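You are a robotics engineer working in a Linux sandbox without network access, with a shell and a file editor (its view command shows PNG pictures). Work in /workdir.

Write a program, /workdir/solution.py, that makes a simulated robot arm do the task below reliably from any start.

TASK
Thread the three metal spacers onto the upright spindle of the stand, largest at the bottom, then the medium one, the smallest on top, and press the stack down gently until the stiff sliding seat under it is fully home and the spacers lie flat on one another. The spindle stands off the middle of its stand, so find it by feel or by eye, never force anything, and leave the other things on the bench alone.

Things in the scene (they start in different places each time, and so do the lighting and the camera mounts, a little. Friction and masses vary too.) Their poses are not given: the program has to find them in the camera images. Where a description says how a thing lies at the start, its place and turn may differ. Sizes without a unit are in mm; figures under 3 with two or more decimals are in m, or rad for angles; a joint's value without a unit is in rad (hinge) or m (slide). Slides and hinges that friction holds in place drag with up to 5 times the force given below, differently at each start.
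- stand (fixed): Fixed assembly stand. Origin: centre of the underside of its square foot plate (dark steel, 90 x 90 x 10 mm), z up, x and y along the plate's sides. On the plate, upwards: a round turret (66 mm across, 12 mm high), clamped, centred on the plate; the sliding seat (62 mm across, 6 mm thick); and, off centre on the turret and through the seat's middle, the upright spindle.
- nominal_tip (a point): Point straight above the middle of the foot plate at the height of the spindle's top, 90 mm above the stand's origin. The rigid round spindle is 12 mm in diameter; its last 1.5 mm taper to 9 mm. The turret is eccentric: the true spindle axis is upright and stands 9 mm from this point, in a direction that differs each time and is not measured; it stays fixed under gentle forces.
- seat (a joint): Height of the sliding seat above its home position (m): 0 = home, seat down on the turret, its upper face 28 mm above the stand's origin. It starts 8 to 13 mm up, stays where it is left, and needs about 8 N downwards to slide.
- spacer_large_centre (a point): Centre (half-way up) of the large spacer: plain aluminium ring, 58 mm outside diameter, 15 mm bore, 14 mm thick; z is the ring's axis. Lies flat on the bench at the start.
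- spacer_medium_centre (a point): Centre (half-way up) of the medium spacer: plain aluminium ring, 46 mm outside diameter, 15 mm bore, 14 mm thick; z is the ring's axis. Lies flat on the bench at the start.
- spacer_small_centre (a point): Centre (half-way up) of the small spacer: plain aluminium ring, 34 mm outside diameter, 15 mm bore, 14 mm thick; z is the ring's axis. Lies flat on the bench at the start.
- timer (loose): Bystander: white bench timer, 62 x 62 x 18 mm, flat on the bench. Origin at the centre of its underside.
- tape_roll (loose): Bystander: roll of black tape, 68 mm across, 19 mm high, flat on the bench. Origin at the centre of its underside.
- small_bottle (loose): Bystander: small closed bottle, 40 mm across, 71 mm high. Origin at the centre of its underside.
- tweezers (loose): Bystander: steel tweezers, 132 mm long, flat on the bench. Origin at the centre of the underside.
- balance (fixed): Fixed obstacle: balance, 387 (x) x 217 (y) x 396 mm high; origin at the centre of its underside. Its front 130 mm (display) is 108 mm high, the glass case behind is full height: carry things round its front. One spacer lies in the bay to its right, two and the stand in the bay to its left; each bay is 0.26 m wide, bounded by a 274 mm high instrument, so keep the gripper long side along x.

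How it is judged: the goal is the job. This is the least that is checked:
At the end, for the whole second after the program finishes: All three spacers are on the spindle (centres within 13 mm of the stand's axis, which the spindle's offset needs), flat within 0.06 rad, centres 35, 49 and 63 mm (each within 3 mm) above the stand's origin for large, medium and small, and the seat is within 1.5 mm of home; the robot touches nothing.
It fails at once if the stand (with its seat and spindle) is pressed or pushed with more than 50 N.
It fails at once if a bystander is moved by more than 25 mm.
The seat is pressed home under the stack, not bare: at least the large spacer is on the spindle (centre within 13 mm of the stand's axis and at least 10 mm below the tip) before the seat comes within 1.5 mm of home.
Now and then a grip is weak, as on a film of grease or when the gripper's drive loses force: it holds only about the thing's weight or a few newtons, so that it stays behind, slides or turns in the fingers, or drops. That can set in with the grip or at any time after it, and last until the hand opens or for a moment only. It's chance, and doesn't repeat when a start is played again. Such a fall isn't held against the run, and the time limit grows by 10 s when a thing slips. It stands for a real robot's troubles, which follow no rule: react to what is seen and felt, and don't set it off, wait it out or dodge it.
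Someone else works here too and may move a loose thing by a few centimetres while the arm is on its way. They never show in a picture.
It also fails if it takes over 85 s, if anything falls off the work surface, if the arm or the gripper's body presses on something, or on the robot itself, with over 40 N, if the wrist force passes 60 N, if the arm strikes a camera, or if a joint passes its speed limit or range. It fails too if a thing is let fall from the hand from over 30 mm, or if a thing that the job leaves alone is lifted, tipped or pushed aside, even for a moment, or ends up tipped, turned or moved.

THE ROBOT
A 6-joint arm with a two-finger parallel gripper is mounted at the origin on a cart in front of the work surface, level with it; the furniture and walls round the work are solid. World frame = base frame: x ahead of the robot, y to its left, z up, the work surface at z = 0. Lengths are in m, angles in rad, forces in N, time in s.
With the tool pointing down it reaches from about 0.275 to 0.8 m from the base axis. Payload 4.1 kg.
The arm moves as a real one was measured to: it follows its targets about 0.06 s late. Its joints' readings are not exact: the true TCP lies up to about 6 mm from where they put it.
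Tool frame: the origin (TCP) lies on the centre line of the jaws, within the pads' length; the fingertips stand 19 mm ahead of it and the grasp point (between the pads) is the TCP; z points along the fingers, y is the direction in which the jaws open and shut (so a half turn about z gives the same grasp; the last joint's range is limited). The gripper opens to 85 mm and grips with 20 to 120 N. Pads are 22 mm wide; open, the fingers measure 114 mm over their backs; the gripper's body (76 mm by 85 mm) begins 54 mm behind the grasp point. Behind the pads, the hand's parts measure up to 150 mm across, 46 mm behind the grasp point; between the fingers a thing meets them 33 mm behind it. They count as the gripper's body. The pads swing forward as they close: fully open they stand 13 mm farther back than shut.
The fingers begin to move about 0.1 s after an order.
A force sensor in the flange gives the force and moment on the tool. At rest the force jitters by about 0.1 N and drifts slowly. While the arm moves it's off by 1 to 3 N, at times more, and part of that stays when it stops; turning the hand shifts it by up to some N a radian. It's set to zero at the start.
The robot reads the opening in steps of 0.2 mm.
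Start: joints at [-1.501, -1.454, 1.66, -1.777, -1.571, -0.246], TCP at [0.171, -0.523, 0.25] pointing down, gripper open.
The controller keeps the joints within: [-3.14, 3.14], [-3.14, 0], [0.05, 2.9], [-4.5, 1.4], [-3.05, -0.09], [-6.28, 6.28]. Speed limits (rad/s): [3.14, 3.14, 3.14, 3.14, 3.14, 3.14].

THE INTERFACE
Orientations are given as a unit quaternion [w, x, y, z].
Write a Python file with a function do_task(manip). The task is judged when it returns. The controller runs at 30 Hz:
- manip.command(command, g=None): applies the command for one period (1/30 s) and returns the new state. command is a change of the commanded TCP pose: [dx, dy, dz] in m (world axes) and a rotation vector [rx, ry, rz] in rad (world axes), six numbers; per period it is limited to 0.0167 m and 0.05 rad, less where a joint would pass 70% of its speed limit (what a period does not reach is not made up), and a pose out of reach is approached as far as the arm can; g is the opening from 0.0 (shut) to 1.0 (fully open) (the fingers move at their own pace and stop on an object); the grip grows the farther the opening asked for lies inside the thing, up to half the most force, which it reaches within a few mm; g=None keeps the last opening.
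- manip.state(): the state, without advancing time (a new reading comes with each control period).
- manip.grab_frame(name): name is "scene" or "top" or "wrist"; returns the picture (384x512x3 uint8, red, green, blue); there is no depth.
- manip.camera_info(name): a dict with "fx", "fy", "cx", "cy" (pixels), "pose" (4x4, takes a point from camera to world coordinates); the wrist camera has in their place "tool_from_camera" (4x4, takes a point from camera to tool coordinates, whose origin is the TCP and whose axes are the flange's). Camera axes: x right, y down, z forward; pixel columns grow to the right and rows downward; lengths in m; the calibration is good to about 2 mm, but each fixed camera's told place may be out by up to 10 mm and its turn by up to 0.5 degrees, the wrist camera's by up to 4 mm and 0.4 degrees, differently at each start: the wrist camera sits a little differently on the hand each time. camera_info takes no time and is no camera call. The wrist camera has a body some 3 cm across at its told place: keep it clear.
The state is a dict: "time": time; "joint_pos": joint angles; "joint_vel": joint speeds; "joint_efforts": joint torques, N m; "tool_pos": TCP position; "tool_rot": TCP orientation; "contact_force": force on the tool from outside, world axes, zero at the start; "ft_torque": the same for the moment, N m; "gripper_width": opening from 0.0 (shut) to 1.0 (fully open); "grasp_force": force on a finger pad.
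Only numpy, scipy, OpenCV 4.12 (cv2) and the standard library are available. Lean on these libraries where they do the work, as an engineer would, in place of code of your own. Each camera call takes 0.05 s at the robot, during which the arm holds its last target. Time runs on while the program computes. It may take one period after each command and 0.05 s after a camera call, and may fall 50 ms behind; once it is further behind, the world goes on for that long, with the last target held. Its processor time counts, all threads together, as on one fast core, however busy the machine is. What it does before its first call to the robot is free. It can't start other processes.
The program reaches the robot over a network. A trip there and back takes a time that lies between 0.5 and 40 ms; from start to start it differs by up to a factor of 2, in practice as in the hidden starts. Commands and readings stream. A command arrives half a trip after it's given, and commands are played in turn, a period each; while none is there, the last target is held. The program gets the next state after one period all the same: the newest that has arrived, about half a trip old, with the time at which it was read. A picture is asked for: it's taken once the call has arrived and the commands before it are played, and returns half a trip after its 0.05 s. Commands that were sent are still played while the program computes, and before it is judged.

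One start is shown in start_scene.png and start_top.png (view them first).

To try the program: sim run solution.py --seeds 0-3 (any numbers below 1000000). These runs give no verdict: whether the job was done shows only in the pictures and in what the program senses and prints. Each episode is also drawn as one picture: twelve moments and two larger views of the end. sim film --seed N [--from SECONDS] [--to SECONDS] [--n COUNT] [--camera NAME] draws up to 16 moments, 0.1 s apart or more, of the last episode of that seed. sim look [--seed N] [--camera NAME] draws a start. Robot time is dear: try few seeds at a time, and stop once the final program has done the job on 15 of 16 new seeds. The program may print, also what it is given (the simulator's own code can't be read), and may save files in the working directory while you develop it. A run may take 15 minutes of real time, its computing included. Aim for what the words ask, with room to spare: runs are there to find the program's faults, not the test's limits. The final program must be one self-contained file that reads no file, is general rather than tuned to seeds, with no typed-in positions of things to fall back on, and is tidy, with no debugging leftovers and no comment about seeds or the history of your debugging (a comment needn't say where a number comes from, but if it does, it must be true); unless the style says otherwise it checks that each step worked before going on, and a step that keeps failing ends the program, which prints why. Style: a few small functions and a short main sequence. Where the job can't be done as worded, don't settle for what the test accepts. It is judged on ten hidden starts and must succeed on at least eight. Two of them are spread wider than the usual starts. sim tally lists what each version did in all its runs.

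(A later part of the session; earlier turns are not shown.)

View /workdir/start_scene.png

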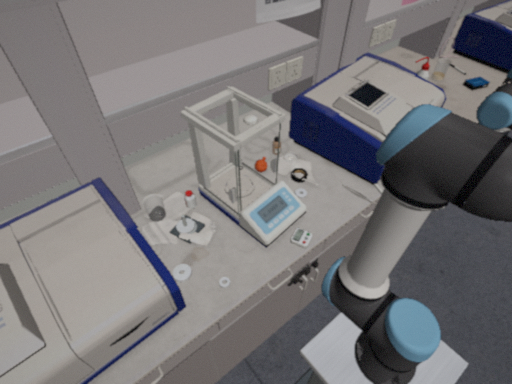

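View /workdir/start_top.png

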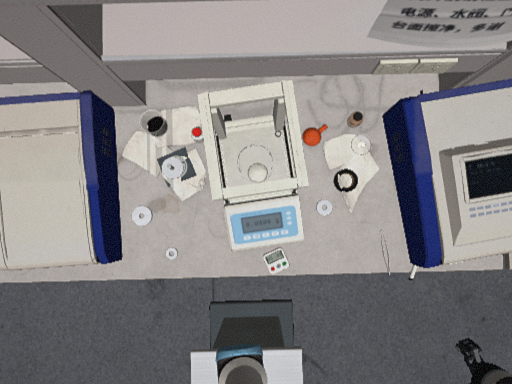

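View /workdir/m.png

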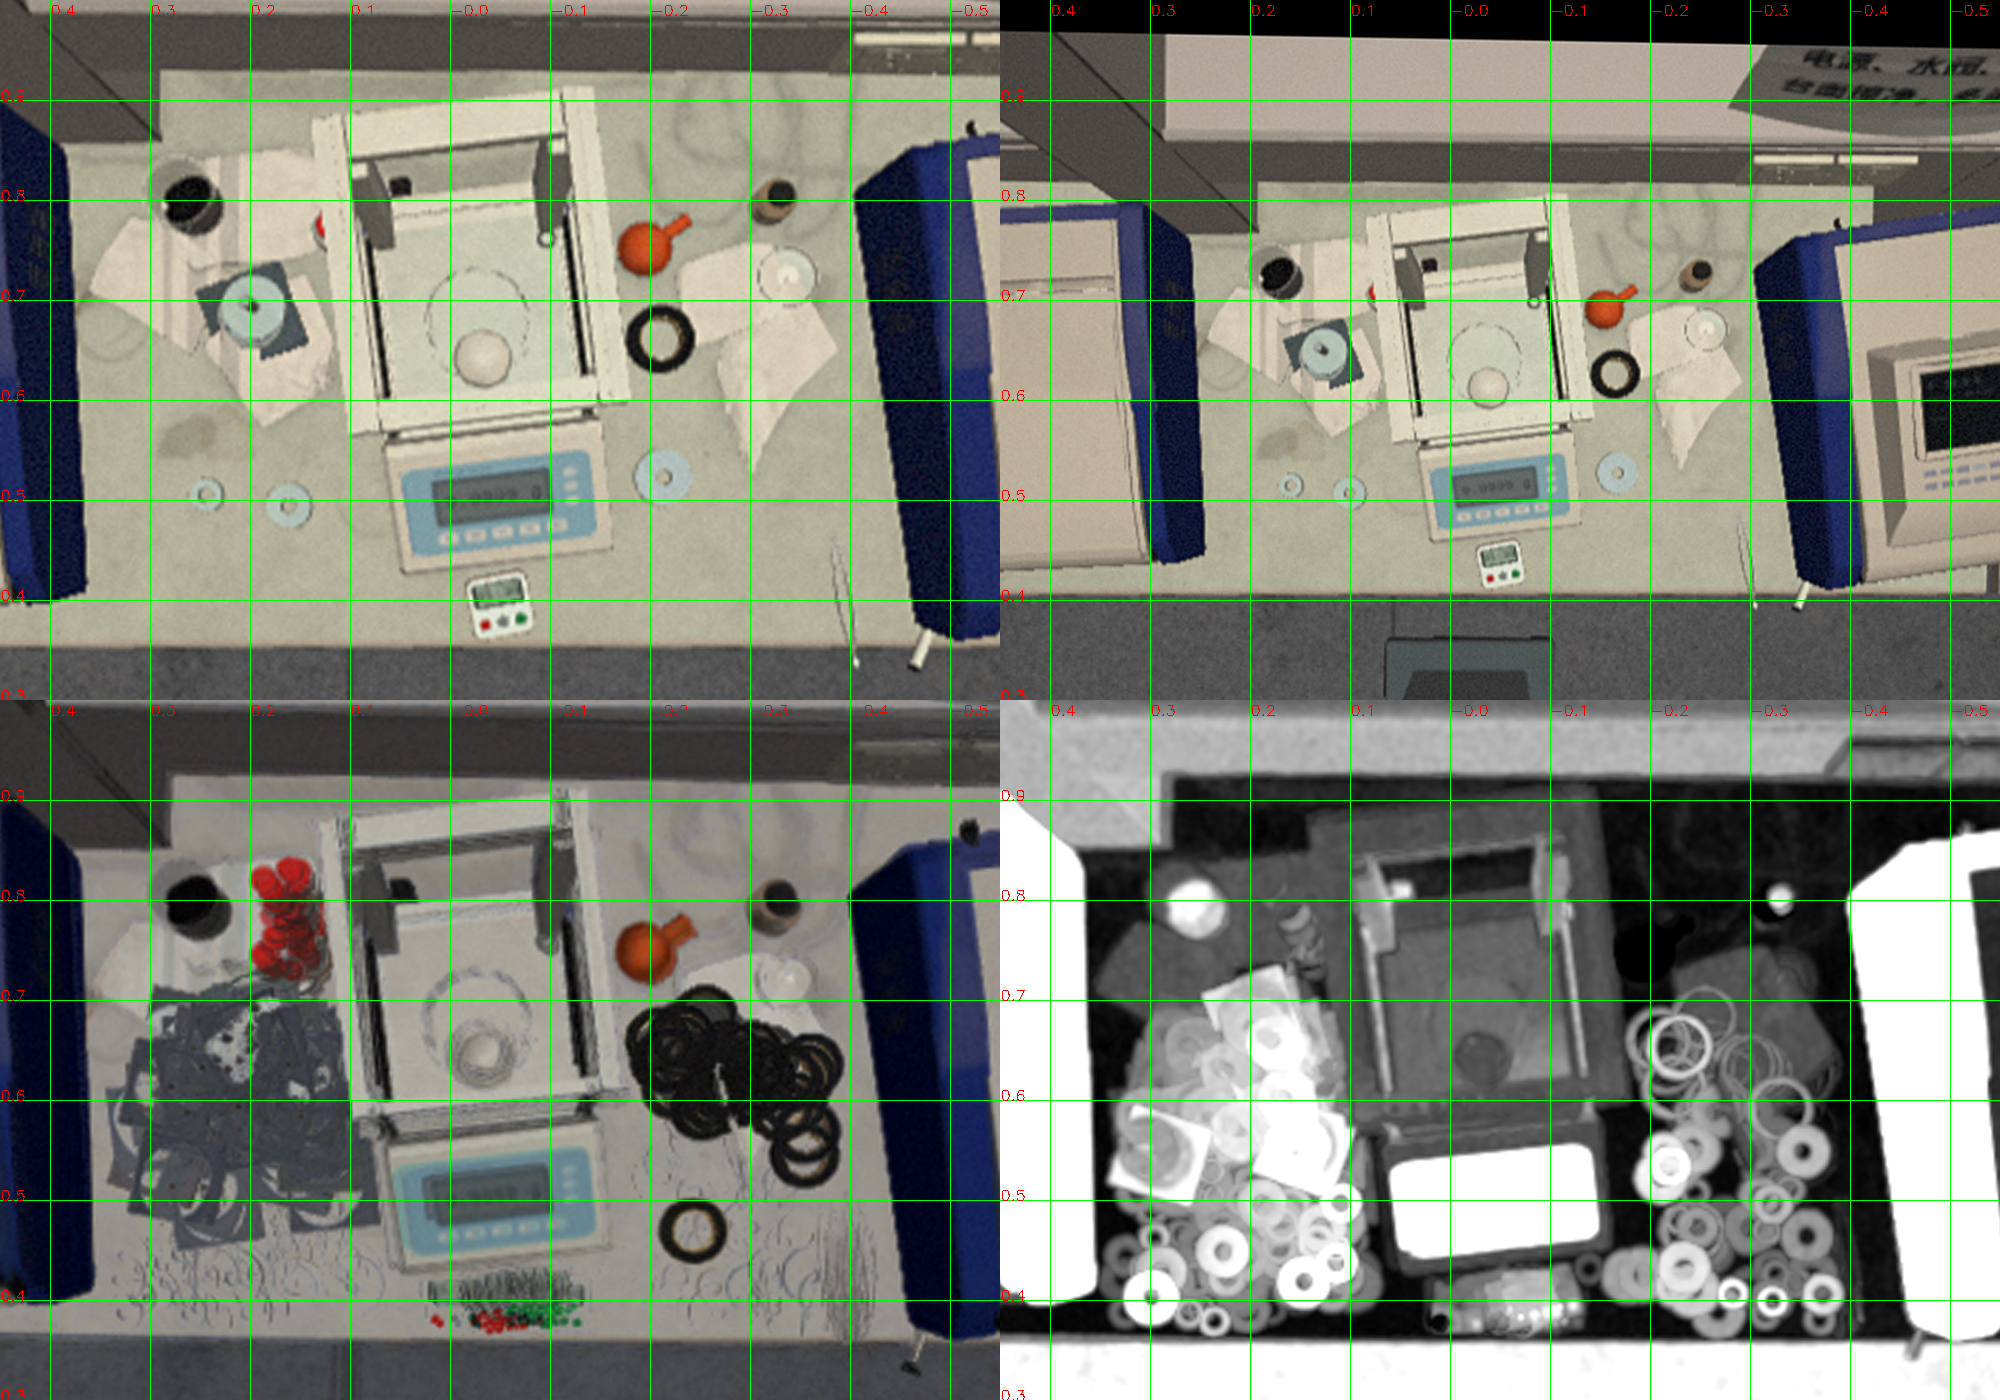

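```bash
cd /workdir; python3 -c "
import pickle,cv2,numpy as np
np.set_printoptions(precision=4,suppress=True,linewidth=150)
D=pickle.load(open('d/e1.pkl','rb'));S=D['shots']
cr=[S[4][1][210:340,80:210],S[10][1][175:305,240:370],S[11][1][90:220,240:370],S[0][1][120:250,110:240]]
up=lambda a:cv2.resize(a,None,fx=3.7,fy=3.7,interpolation=0)
r1=np.hstack([up(np.clip(c[...,::-1]*(170/np.median(c)),0,255).astype('u1')) for c in cr])
def bl(c):
    c=np.log(c+5.);b=c[...,2]-c[...,0];return cv2.cvtColor(np.clip((b-np.median(b))*700+100,0,255).astype('u1'),8)
r2=np.hstack([up(bl(c)) for c in cr]);cv2.imwrite('m.png',np.vstack([r1,r2]))
for p,s in D['log'][:100:3]: print(round(s['time'],3),p-s['tool_pos'],s['contact_force'],s['ft_torque'])
for p,s in D['log'][95:135:2]: print(round(s['time'],3),s['gripper_width'],s['grasp_force'],s['contact_force'])
"
```

View /workdir/m.png

```text
0.208 [ 0.0003  0.0003 -0.    ] [-0.252  -0.2028 -0.0029] [-0.0417  0.0181  0.0066]
0.308 [0.0035 0.0035 0.0001] [-0.8106 -0.2851  0.2904] [-0.1123  0.0985  0.004 ]
0.408 [0.0066 0.0066 0.0001] [-0.9787 -0.6849  0.743 ] [-0.0863  0.0979 -0.0095]
0.508 [0.009  0.0091 0.0001] [-0.9952  0.2266  1.0276] [-0.0746  0.078  -0.0078]
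0.608 [0.011  0.0111 0.    ] [-0.6641  0.0972 -0.436 ] [-0.0576  0.0638 -0.0055]
0.708 [0.0124 0.0126 0.    ] [-0.7443 -0.3708 -1.4055] [-0.065   0.034  -0.0219]
0.808 [0.0133 0.0136 0.    ] [-0.6637 -0.6736  0.3436] [-0.0281  0.0259 -0.0059]
0.908 [ 0.0138  0.0141 -0.    ] [-0.9409  0.5983 -0.8559] [-0.0119  0.0217 -0.0217]
1.008 [ 0.0138  0.0141 -0.0001] [-1.3462 -1.0084  0.542 ] [-0.0111 -0.0074 -0.0129]
1.108 [ 0.0133  0.0136 -0.0001] [-1.6541  0.1061 -0.4991] [ 0.0098 -0.0243 -0.0146]
1.208 [ 0.0123  0.0126 -0.0001] [-0.5211 -0.0019 -1.1905] [ 0.0334 -0.03   -0.0133]
1.308 [ 0.0108  0.011  -0.0001] [-1.149   0.3655  1.2613] [ 0.0675 -0.0388 -0.0273]
1.408 [ 0.0088  0.009  -0.    ] [ 0.0708  0.1723 -0.3375] [ 0.0708 -0.0456 -0.0036]
1.508 [ 0.0063  0.0064 -0.0001] [-0.7074  0.2314  0.191 ] [ 0.0796 -0.0889 -0.0244]
1.608 [ 0.0034  0.0034 -0.0001] [-0.9618  1.3032 -0.8558] [ 0.1019 -0.1002 -0.0195]
1.708 [ 0.0003  0.0002 -0.    ] [-0.7382 -0.1664 -0.2924] [ 0.0891 -0.0817 -0.014 ]
1.808 [-0.0001 -0.0001 -0.    ] [-1.3974 -0.5251  0.0103] [ 0.0103 -0.0002 -0.0145]
1.908 [-0. -0.  0.] [-1.2646 -0.7507  0.1092] [-0.0079  0.015  -0.0254]
2.008 [-0. -0.  0.] [-1.2062 -0.8495 -0.2513] [-0.0168  0.0205 -0.0298]
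2.167 [ 0.0012  0.0001 -0.0028] [-1.6591 -0.3609  0.5038] [ 0.0158  0.062  -0.0107]
2.267 [ 0.0027  0.0001 -0.0062] [-1.022  -0.4639  1.3477] [-0.0003  0.0602 -0.0245]
2.367 [ 0.0038  0.0001 -0.0088] [-1.0327 -0.2128  0.909 ] [-0.0092  0.0414 -0.0075]
2.467 [ 0.0046  0.0001 -0.0103] [-1.4083 -1.0098  0.4247] [-0.0004  0.0339 -0.0052]
2.567 [ 0.005   0.     -0.0109] [-1.1944 -0.1558 -0.5202] [-0.011   0.037  -0.0206]
2.667 [ 0.0049  0.     -0.0107] [-1.2144 -0.3135  1.1617] [-0.0048 -0.007  -0.0189]
2.767 [ 0.0045 -0.     -0.0096] [-1.7595 -0.3354  0.5324] [-0.017   0.003   0.0014]
2.867 [ 0.0036 -0.     -0.0077] [-0.8337  0.1622 -0.2976] [-0.0253 -0.021  -0.0251]
2.967 [ 0.0024 -0.0001 -0.0048] [-1.4619 -0.4378 -0.316 ] [-0.0192 -0.0251 -0.0137]
3.067 [ 0.0008 -0.0001 -0.0011] [-1.1028 -0.4929 -0.5719] [-0.0103 -0.0536 -0.0235]
3.167 [ 0.0001 -0.0001  0.0003] [-1.3019 -0.4314  0.0058] [ 0.005  -0.0122 -0.0077]
3.267 [ 0.     -0.      0.0001] [-1.1621 -0.3156  0.0476] [-0.0003  0.0203 -0.0108]
3.367 [ 0. -0.  0.] [-1.2914 -0.3369  0.2536] [-0.0131  0.0144 -0.007 ]
3.525 [-0.0006  0.      0.0014] [-1.0228 -0.3974 -0.502 ] [-0.0109 -0.0284 -0.0093]
3.625 [-0.0022 -0.0001  0.0053] [-0.3586 -0.7143 -1.8214] [ 0.0056 -0.0658 -0.0099]
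3.492 1.0001405152224825 0.0 [-1.0062 -0.4774 -0.2099]
3.558 1.0001405152224825 0.0 [-0.7471 -0.4509 -1.1161]
3.625 0.9218852459016393 0.0 [-0.3586 -0.7143 -1.8214]
3.692 0.8169086651053865 0.0 [-1.1824 -0.8393 -1.6385]
3.758 0.7062060889929742 0.0 [-0.2774 -0.1531 -1.5024]
3.825 0.5897775175644028 0.0 [-0.5565 -0.6941 -1.2201]
3.892 0.46953161592505854 0.0 [-1.3351 -0.7426 -0.4895]
3.958 0.34546838407494146 0.0 [-1.8226 -0.3779 -1.8364]
4.025 0.22140515222482435 0.0 [-2.35   -0.2527 -0.749 ]
4.092 0.09925058548009369 0.0 [-0.9372 -0.5196 -0.5402]
4.158 0.0038173302107728335 0.0 [-0.814  -0.4045  0.5   ]
4.225 0.0 0.0 [-0.8697 -0.9037 -0.3791]
4.292 0.0 0.0 [-1.0591 -0.2687  0.5948]
4.358 0.0 0.0 [-0.698  -0.5654  1.0558]
4.425 0.0 0.0 [-1.4773 -1.3333  1.0504]
4.492 0.0 0.0 [-1.3119 -0.3561  0.6393]
4.558 0.0 0.0 [-0.9666 -0.5201 -0.2354]
4.625 0.0 0.0 [-0.8721 -0.7228 -0.2797]
4.692 0.0 0.0 [-1.1157 -0.7362 -0.2736]
4.758 0.0 0.0 [-0.8792 -0.6994 -0.2469]
```

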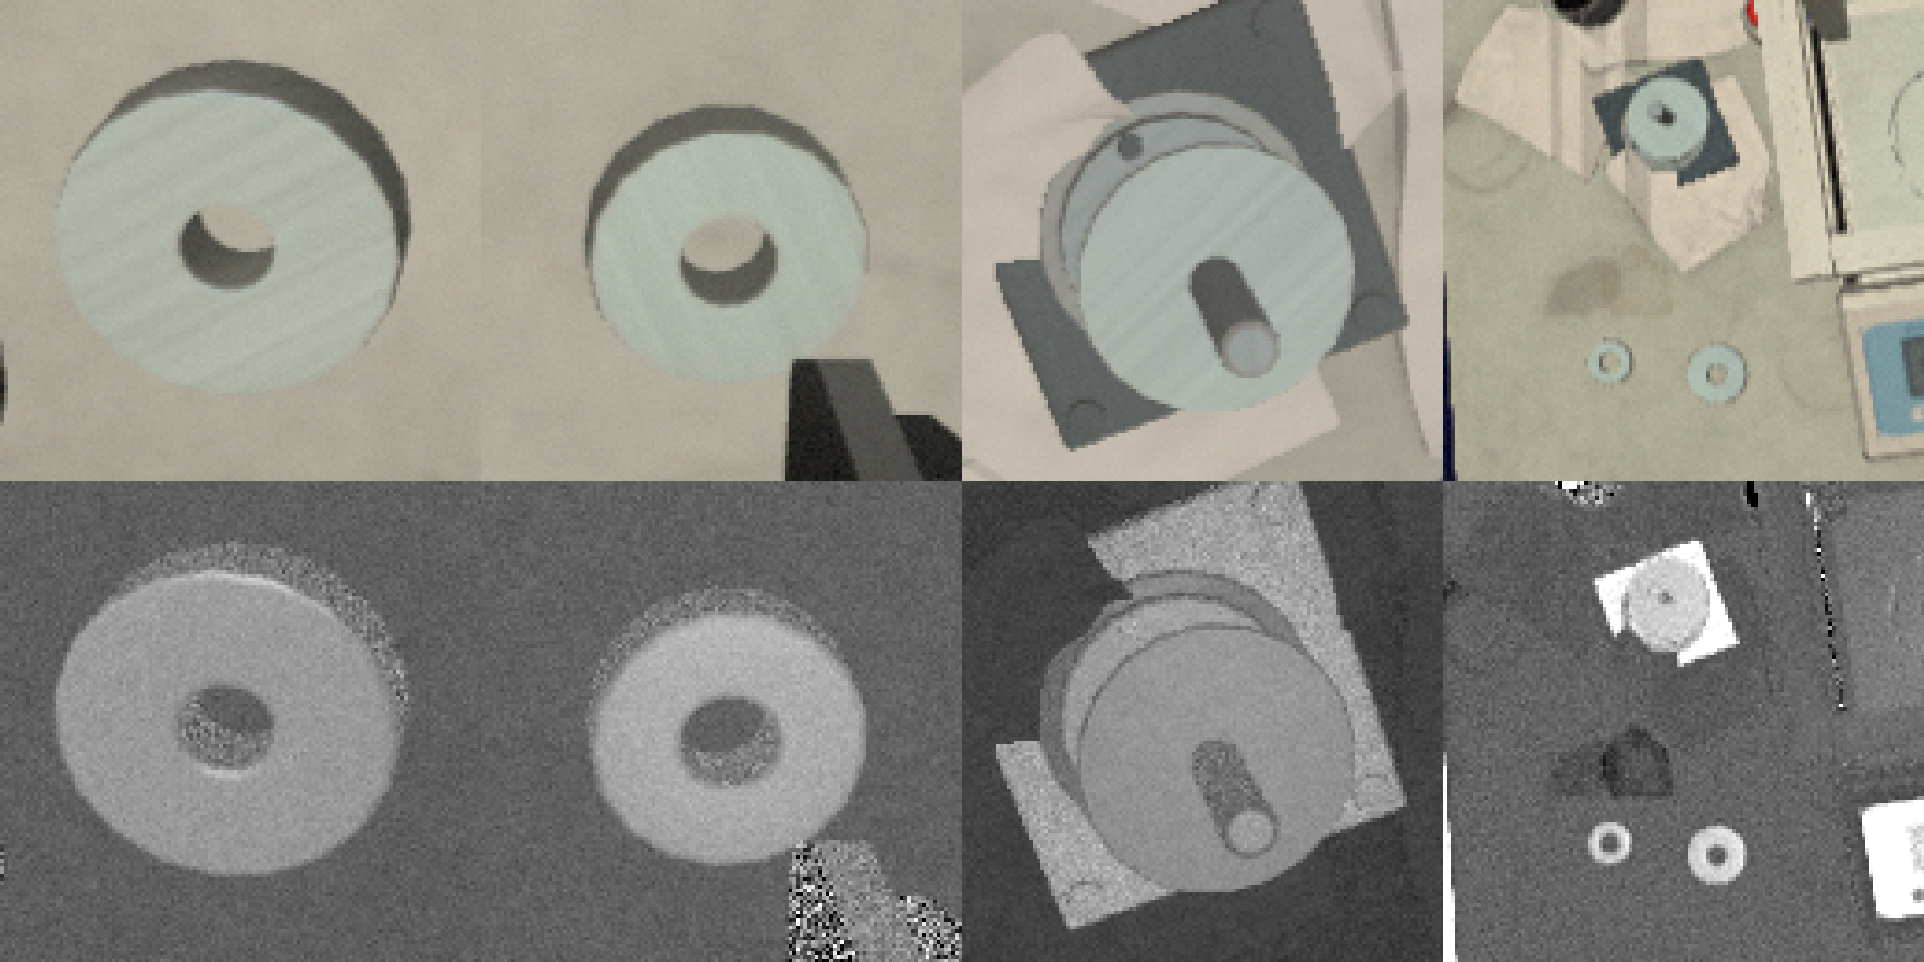

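```bash
cd /workdir; cat > vis.py <<'E'
import cv2
import numpy as np
from scipy.optimize import least_squares
from scipy.spatial.transform import Rotation as Rot

RADIUS = {"large": 0.029, "medium": 0.023, "small": 0.017}
THICK, BORE = 0.014, 0.0075
SEAT_RADIUS, SEAT_HOME, SEAT_START, TIP = 0.031, 0.028, 0.0385, 0.090
UP = np.array([0.0, 0.0, 1.0])

class View:
    """One picture together with the camera pose it was taken from."""

    def __init__(self, image, info, pose):
        self.info, self.rot, self.eye = info, pose[:3, :3], pose[:3, 3]
        log = np.log(image.astype(np.float32) + 20)
        # Brightness and blueness: aluminium is as bright as the bench, but bluer.
        self.colour = cv2.transform(log, np.array([[1 / 3, 1 / 3, 1 / 3], [-2.0, 0.0, 2.0]]))

    def pixels(self, points):
        c, k = (points - self.eye) @ self.rot, self.info
        return c[..., :2] / c[..., 2:] * [k["fx"], k["fy"]] + [k["cx"], k["cy"]]

    def on_plane(self, pixels, z):
        k = self.info
        flat = (np.reshape(pixels, (-1, 2)) - [k["cx"], k["cy"]]) / [k["fx"], k["fy"]]
        rays = np.c_[flat, np.ones(len(flat))] @ self.rot.T
        return self.eye + rays * (z - self.eye[2]) / rays[:, 2:]

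    def sample(self, points):
        return cv2.remap(self.colour, self.pixels(points).astype(np.float32), None,
                         cv2.INTER_LINEAR, borderMode=cv2.BORDER_REPLICATE)


class Patch:
    """A level square of the world as a view shows it, with the edge directions in it."""

    def __init__(self, view, centre, half, step):
        x, y = np.meshgrid(*(np.arange(-h, h, step) for h in np.broadcast_to(half, 2)))
        self.step, self.points = step, centre + np.dstack([x, y, 0 * x])
        self.colour = cv2.GaussianBlur(view.sample(self.points), (0, 0), 0.8)
        gx, gy = (cv2.Sobel(self.colour, -1, *d, scale=1 / 8) for d in ((1, 0), (0, 1)))
        xx, yy, xy = (a[..., 0] + a[..., 1] for a in (gx * gx, gy * gy, gx * gy))
        self.edges = [a / (xx + yy + 0.02 ** 2) for a in (xx - yy, 2 * xy)]

    def band(self, radius):
        n = int(radius / self.step) + 2
        y, x = np.mgrid[-n:n + 1, -n:n + 1]
        weight = np.maximum(0, 1 - abs(np.hypot(x, y) - radius / self.step))
        return weight / weight.sum(), np.arctan2(y, x)

    def rim(self, radius):
        """For each point, the share of a circle round it that runs along an edge."""
        weight, angle = self.band(radius)
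        return sum(cv2.filter2D(e, -1, weight * f(2 * angle)) for e, f in zip(self.edges, (np.cos, np.sin)))

    def mean(self, channel, radius):
        return cv2.filter2D(self.colour[..., channel], -1, self.band(radius)[0])

    def best(self, score):
        at = np.unravel_index(np.argmax(score), score.shape)
        return self.points[at], score[at]

    def spacer_score(self, radius):
        bluer = self.mean(1, radius - 0.004) - self.mean(1, radius + 0.004)
        return 0.55 * self.rim(radius) + 0.25 * self.rim(BORE) + 0.2 * np.tanh(bluer / 0.1)

    def stand_score(self):
        face = self.mean(0, 0.02)
        plate, spindle = face - self.mean(0, 0.042), face - self.mean(0, 0.003)
        return 0.5 * self.rim(SEAT_RADIUS) + 0.5 * np.tanh(np.minimum(plate, spindle) / 0.15)
E
cat > t1.py <<'E'
from vis import *
import pickle,time
np.set_printoptions(precision=3,suppress=True,linewidth=200)
D=pickle.load(open('d/e1.pkl','rb'));I=D['info']['top']
out=[]
for s in range(60):
    im=cv2.imread(f'looks/top_{s}.png');t=time.process_time();v=View(im[...,::-1],I,I['pose'])
    P=Patch(v,np.array([.55,-.05,.014]),(.27,.5),.002)
    S=np.array([P.spacer_score(r) for r in RADIUS.values()])
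    st=P.stand_score();c,sc=P.best(st);far=lambda c,d:np.linalg.norm(P.points[...,:2]-c[:2],axis=-1)>d
    txt=f'{s} stand {sc:.2f}/{P.best(st*far(c,.04))[1]:.2f} '
    free=far(c,.055);cv2.circle(im,tuple(v.pixels(c).round().astype(int)),2,(0,0,255),-1)
    for k in range(4):
        b=S.max(0)*free;at=np.unravel_index(b.argmax(),b.shape);txt+=str(S[:,at[0],at[1]].round(2));free&=far(P.points[at],.03)
    blue=v.colour[...,1]-np.median(v.colour[...,1])
    n,l,stt,ce=cv2.connectedComponentsWithStats(cv2.morphologyEx((cv2.blur(blue,(3,3))>.4).astype('u1'),cv2.MORPH_OPEN,np.ones((2,2))))
    print(txt,round(time.process_time()-t,2),[x[4] for x in stt[1:].tolist() if x[4]>100])
    if s<6: out.append(np.clip(blue*150+60,0,255).astype('u1'))
cv2.imwrite('m.png',np.vstack([np.hstack(out[:3]),np.hstack(out[3:])]))
E
python3 t1.py
```

View /workdir/m.png

```text
0 stand 0.96/0.90 [0.95 0.51 0.25][0.24 0.38 0.93][0.38 0.92 0.54][0.38 0.7  0.21] 0.16 [6017, 7206, 1087, 1308, 566]
1 stand 0.95/0.62 [0.94 0.67 0.24][0.39 0.91 0.64][0.21 0.39 0.88][0.26 0.31 0.71] 0.16 [7166, 6093, 1605, 1242, 477, 125, 575]
2 stand 0.85/0.64 [0.23 0.39 0.89][0.39 0.88 0.65][0.88 0.63 0.21][0.08 0.18 0.66] 0.15 [6871, 5871, 1459, 1202, 521]
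3 stand 0.89/0.81 [0.93 0.64 0.24][0.37 0.93 0.7 ][0.2  0.42 0.9 ][0.67 0.43 0.12] 0.15 [6901, 5882, 1311, 1253, 542]
4 stand 0.94/0.71 [0.2  0.42 0.83][0.83 0.43 0.2 ][0.33 0.77 0.48][0.14 0.32 0.72] 0.15 [7142, 6101, 1482, 1275, 535]
5 stand 0.91/0.64 [0.87 0.6  0.22][0.22 0.3  0.87][0.31 0.85 0.58][0.3  0.29 0.74] 0.15 [6763, 5696, 1529, 1220, 443]
6 stand 0.89/0.57 [0.2  0.34 0.84][0.33 0.83 0.53][0.72 0.44 0.26][0.23 0.3  0.66] 0.14 [5764, 6216, 1040, 499]
7 stand 0.98/0.72 [0.88 0.42 0.2 ][0.45 0.87 0.39][0.22 0.43 0.86][0.09 0.17 0.65] 0.14 [7254, 6120, 1608, 1374, 545]
8 stand 0.94/0.84 [0.21 0.54 0.96][0.94 0.59 0.22][0.37 0.93 0.61][0.65 0.37 0.75] 0.15 [6958, 5798, 1417, 678, 495]
9 stand 0.81/0.56 [0.25 0.31 0.7 ][0.24 0.7  0.4 ][0.19 0.36 0.67][0.63 0.38 0.22] 0.15 [5844, 6876, 1255, 1107, 489]
10 stand 0.93/0.84 [0.32 0.95 0.72][0.24 0.31 0.95][0.95 0.65 0.26][0.44 0.3  0.72] 0.15 [6801, 5625, 1784, 1106, 536]
11 stand 0.90/0.73 [0.9  0.5  0.21][0.41 0.89 0.58][0.28 0.39 0.89][0.26 0.33 0.71] 0.15 [6117, 7218, 1245, 1307, 581]
12 stand 0.92/0.87 [0.92 0.59 0.24][0.23 0.44 0.92][0.35 0.91 0.54][0.3  0.33 0.74] 0.14 [5805, 6743, 1482, 1153, 499]
13 stand 0.87/0.76 [0.89 0.5  0.2 ][0.4  0.87 0.52][0.21 0.4  0.87][0.24 0.35 0.72] 0.15 [6741, 5744, 1145, 547]
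14 stand 0.88/0.70 [0.43 0.96 0.65][0.95 0.61 0.23][0.22 0.5  0.94][0.69 0.31 0.19] 0.15 [7218, 6147, 1397, 1328, 583]
15 stand 0.65/0.53 [0.23 0.36 0.73][0.38 0.71 0.38][0.23 0.36 0.69][0.68 0.36 0.18] 0.16 [6726, 5737, 1322, 501]
16 stand 0.80/0.65 [0.77 0.51 0.17][0.17 0.27 0.77][0.35 0.76 0.48][0.41 0.7  0.18] 0.15 [6851, 5785, 1256, 1079, 494]
17 stand 0.96/0.75 [0.35 0.54 0.94][0.43 0.93 0.66][0.93 0.62 0.21][0.29 0.31 0.72] 0.15 [6674, 5024, 588, 510]
18 stand 0.94/0.85 [0.41 0.96 0.79][0.96 0.8  0.25][0.22 0.41 0.95][0.38 0.31 0.72] 0.14 [6798, 5787, 1377, 1264, 313, 533]
19 stand 0.98/0.68 [0.33 0.45 0.9 ][0.3  0.89 0.63][0.88 0.63 0.21][0.26 0.25 0.7 ] 0.15 [6788, 5296, 1610, 1013, 478]
20 stand 0.79/0.64 [0.27 0.86 0.46][0.77 0.41 0.18][0.19 0.35 0.75][0.25 0.31 0.68] 0.15 [5994, 5864, 543, 1245, 554]
21 stand 0.70/0.62 [0.31 0.35 0.74][0.18 0.38 0.67][0.66 0.39 0.16][0.2  0.65 0.41] 0.15 [5350, 6756, 1624, 1109, 495]
22 stand 0.80/0.70 [0.2  0.35 0.94][0.34 0.92 0.65][0.9  0.66 0.21][0.32 0.33 0.72] 0.15 [5794, 6747, 1459, 1100, 489]
23 stand 0.94/0.82 [0.95 0.65 0.26][0.41 0.94 0.63][0.22 0.41 0.93][0.48 0.37 0.74] 0.15 [5854, 6836, 1800, 1242, 538]
24 stand 0.93/0.81 [0.2  0.42 0.92][0.42 0.91 0.47][0.9  0.47 0.22][0.22 0.32 0.74] 0.14 [5974, 6822, 1227, 1322, 537]
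25 stand 0.95/0.58 [0.35 0.32 0.82][0.79 0.53 0.21][0.33 0.78 0.47][0.27 0.23 0.71] 0.15 [4481, 5895, 638, 476]
26 stand 0.95/0.69 [0.4  0.86 0.47][0.84 0.48 0.23][0.18 0.3  0.84][0.3  0.35 0.73] 0.15 [6575, 5950, 1260, 509]
27 stand 0.80/0.57 [0.2  0.28 0.86][0.85 0.6  0.19][0.36 0.84 0.64][0.27 0.21 0.73] 0.14 [5787, 6718, 1487, 1214, 511]
28 stand 0.95/0.79 [0.9  0.46 0.22][0.41 0.88 0.46][0.21 0.45 0.88][0.26 0.32 0.71] 0.15 [7124, 6111, 1470, 1319, 544]
29 stand 0.93/0.76 [0.91 0.64 0.22][0.43 0.9  0.64][0.22 0.3  0.89][0.69 0.41 0.2 ] 0.15 [5925, 6939, 1369, 1182, 548]
30 stand 0.85/0.60 [0.86 0.54 0.19][0.21 0.36 0.85][0.28 0.85 0.56][0.29 0.32 0.68] 0.16 [5701, 6888, 1274, 1198, 494]
31 stand 0.81/0.62 [0.3  0.82 0.53][0.8  0.49 0.16][0.2  0.33 0.79][0.23 0.29 0.73] 0.15 [5745, 6909, 1210, 743, 449]
32 stand 0.91/0.73 [0.43 0.91 0.49][0.27 0.45 0.9 ][0.8  0.53 0.28][0.28 0.3  0.74] 0.15 [6949, 5907, 1399, 1312, 540]
33 stand 0.93/0.61 [0.35 0.87 0.48][0.86 0.47 0.21][0.18 0.3  0.84][0.29 0.3  0.71] 0.15 [6852, 5961, 966, 1295, 540]
34 stand 0.96/0.75 [0.34 0.92 0.5 ][0.2  0.34 0.91][0.9  0.51 0.23][0.34 0.33 0.7 ] 0.15 [6305, 5302, 566, 477]
35 stand 0.92/0.75 [0.34 0.9  0.57][0.9  0.55 0.21][0.22 0.43 0.89][0.32 0.33 0.71] 0.15 [2562, 6499, 772, 485]
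36 stand 0.83/0.76 [0.91 0.5  0.2 ][0.22 0.4  0.9 ][0.34 0.89 0.56][0.28 0.25 0.72] 0.14 [6543, 5783, 1259, 461]
37 stand 0.92/0.77 [0.23 0.42 0.91][0.33 0.9  0.57][0.9  0.57 0.22][0.27 0.32 0.75] 0.15 [5841, 6956, 1356, 1204, 535]
38 stand 0.92/0.62 [0.22 0.43 0.83][0.83 0.44 0.19][0.39 0.82 0.34][0.2  0.28 0.62] 0.15 [5906, 6717, 1174, 505]
39 stand 0.82/0.71 [0.21 0.42 0.89][0.83 0.55 0.22][0.13 0.21 0.62][0.34 0.62 0.58] 0.15 [6888, 5932, 1341, 1372, 488]
40 stand 0.86/0.71 [0.38 0.88 0.42][0.86 0.42 0.19][0.23 0.41 0.85][0.22 0.2  0.64] 0.15 [6007, 6840, 1098, 522]
41 stand 0.94/0.91 [0.39 0.96 0.61][0.95 0.58 0.26][0.2  0.5  0.94][0.24 0.25 0.67] 0.14 [5964, 5931, 1186, 558]
42 stand 0.97/0.60 [0.2  0.33 0.78][0.34 0.77 0.41][0.76 0.42 0.21][0.31 0.32 0.71] 0.16 [5605, 6069, 1276, 495]
43 stand 0.93/0.77 [0.22 0.31 0.89][0.38 0.87 0.63][0.86 0.62 0.2 ][0.31 0.27 0.71] 0.15 [6924, 5751, 1352, 831, 483]
44 stand 0.92/0.60 [0.89 0.6  0.21][0.21 0.35 0.88][0.36 0.87 0.63][0.37 0.31 0.72] 0.16 [6947, 5893, 1162, 1115, 543]
45 stand 0.96/0.56 [0.45 0.95 0.62][0.22 0.49 0.9 ][0.74 0.46 0.18][0.31 0.33 0.73] 0.16 [6981, 5972, 1462, 1281, 545]
46 stand 0.96/0.77 [0.87 0.5  0.2 ][0.2  0.4  0.87][0.34 0.86 0.46][0.2  0.31 0.66] 0.15 [6141, 5961, 439, 272, 1101, 513]
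47 stand 0.89/0.73 [0.21 0.33 0.84][0.42 0.83 0.41][0.82 0.41 0.19][0.13 0.32 0.65] 0.15 [7188, 6185, 964, 1314, 550]
48 stand 0.88/0.66 [0.89 0.64 0.23][0.21 0.27 0.88][0.3  0.88 0.62][0.4  0.44 0.65] 0.15 [6793, 5644, 953, 562, 474]
49 stand 0.92/0.59 [0.38 0.87 0.44][0.21 0.36 0.85][0.34 0.33 0.72][0.33 0.62 0.54] 0.15 [5392, 6559, 1206, 526]
50 stand 0.92/0.73 [0.22 0.41 0.93][0.45 0.92 0.72][0.84 0.55 0.2 ][0.31 0.26 0.71] 0.15 [5840, 6873, 1432, 1242, 548]
51 stand 0.88/0.56 [0.31 0.76 0.48][0.2  0.39 0.74][0.74 0.42 0.16][0.27 0.33 0.73] 0.15 [6028, 7040, 1628, 1398, 476]
52 stand 0.89/0.84 [0.31 0.93 0.58][0.21 0.35 0.92][0.91 0.52 0.22][0.31 0.32 0.72] 0.15 [6952, 5881, 1501, 1273, 544]
53 stand 0.99/0.89 [0.41 0.96 0.6 ][0.96 0.63 0.26][0.22 0.41 0.94][0.73 0.39 0.06] 0.16 [6008, 6905, 1142, 1282, 523]
54 stand 0.91/0.69 [0.38 0.9  0.58][0.21 0.41 0.88][0.88 0.54 0.21][0.24 0.25 0.67] 0.15 [5475, 5375, 957, 504]
55 stand 0.85/0.71 [0.2  0.43 0.87][0.87 0.5  0.21][0.43 0.86 0.47][0.22 0.18 0.68] 0.15 [7141, 5936, 1417, 1060, 503]
56 stand 0.84/0.73 [0.21 0.31 0.91][0.31 0.89 0.6 ][0.87 0.54 0.21][0.21 0.24 0.63] 0.15 [6853, 5780, 1363, 1234, 539]
57 stand 0.89/0.77 [0.86 0.47 0.22][0.2  0.36 0.86][0.42 0.86 0.5 ][0.04 0.23 0.65] 0.15 [5952, 7008, 1103, 1276, 528]
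58 stand 0.90/0.65 [0.31 0.89 0.55][0.88 0.53 0.23][0.24 0.34 0.87][0.35 0.33 0.64] 0.15 [5450, 5778, 1088, 521]
59 stand 0.84/0.70 [0.34 0.87 0.51][0.86 0.5  0.19][0.18 0.48 0.86][0.27 0.31 0.66] 0.16 [6949, 4837, 1668, 1306, 528]
```

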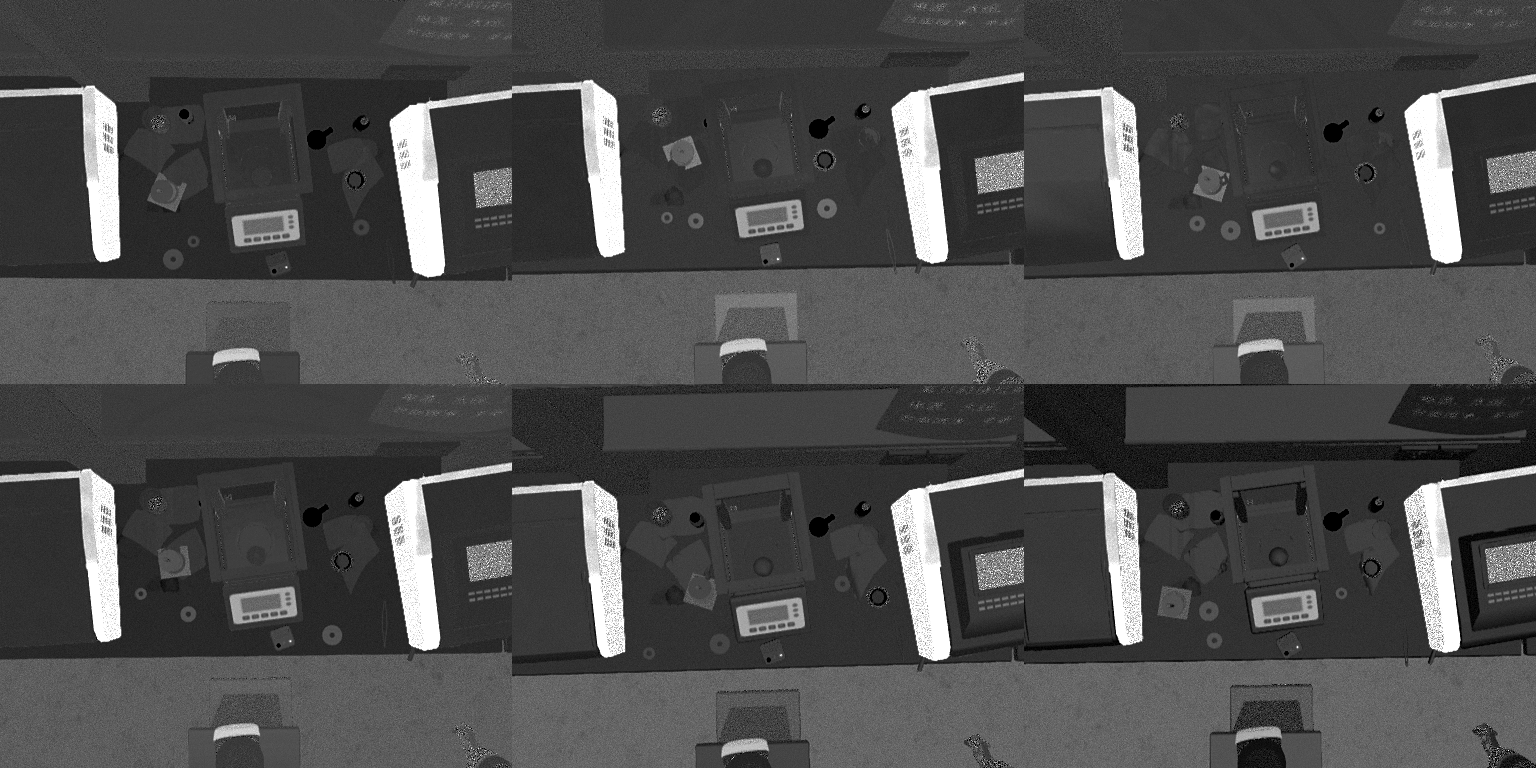

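```bash
cd /workdir; python3 -c "
import cv2,numpy as np
ims=[cv2.imread(f'looks/top_{i}.png') for i in (39,49,15,21,45,35)]
ims=[cv2.resize(i[70:300,80:440],None,fx=2.5,fy=2.5,interpolation=cv2.INTER_CUBIC) for i in ims]
cv2.imwrite('m.png',np.vstack([np.hstack(ims[i:i+2]) for i in (0,2,4)]))"
```

View /workdir/m.png

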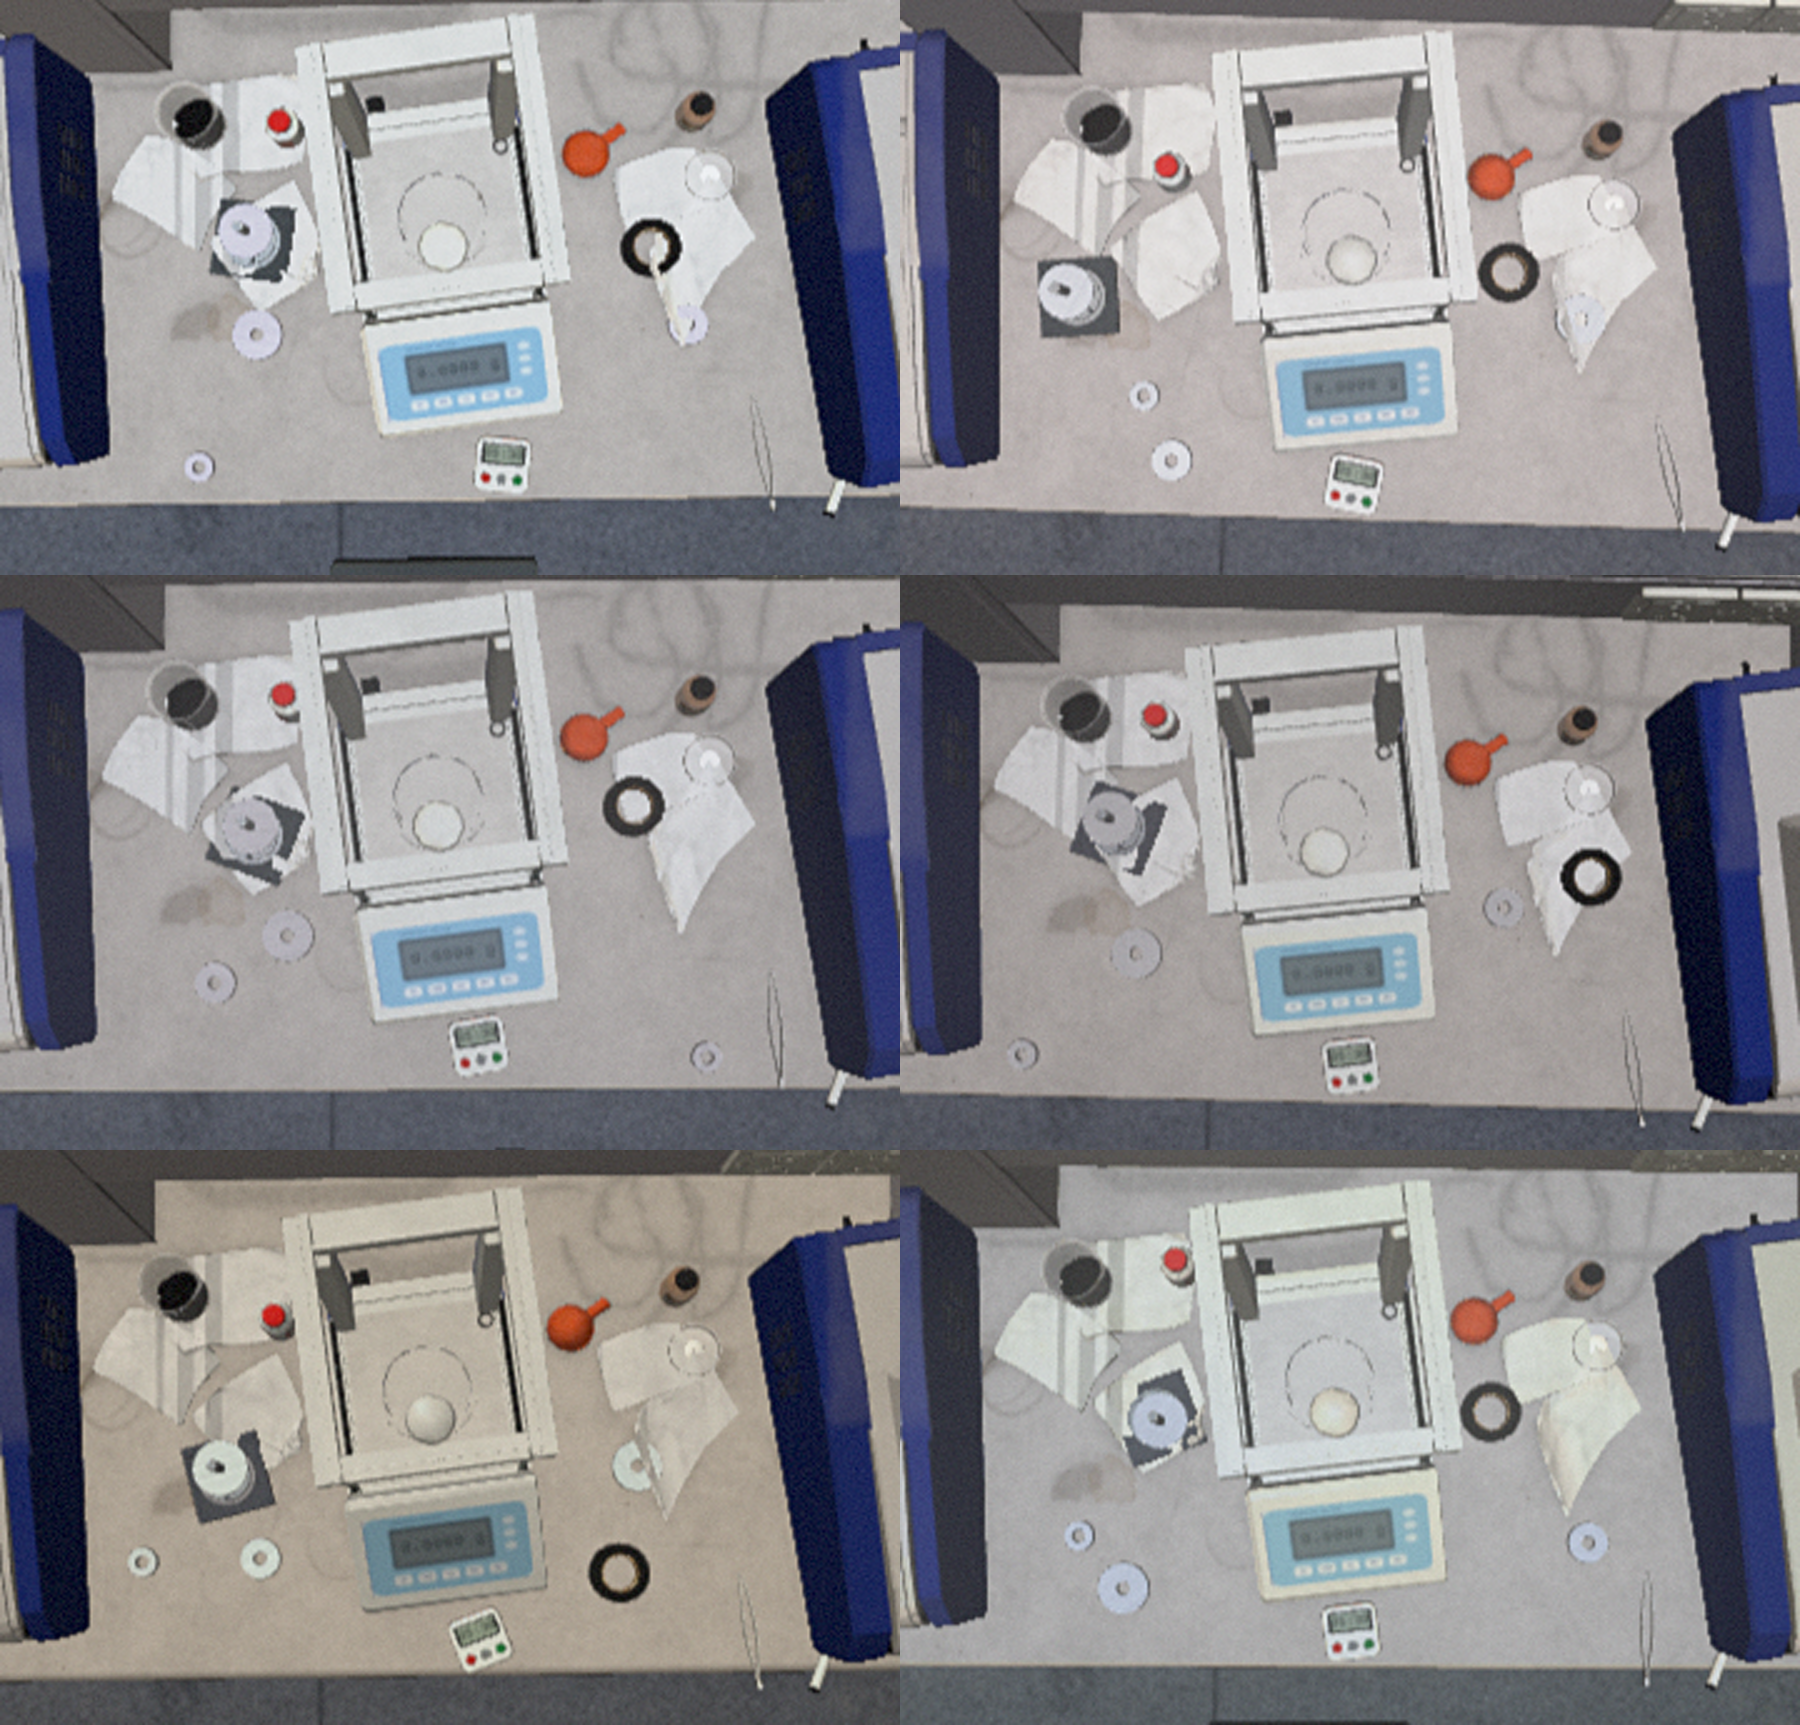

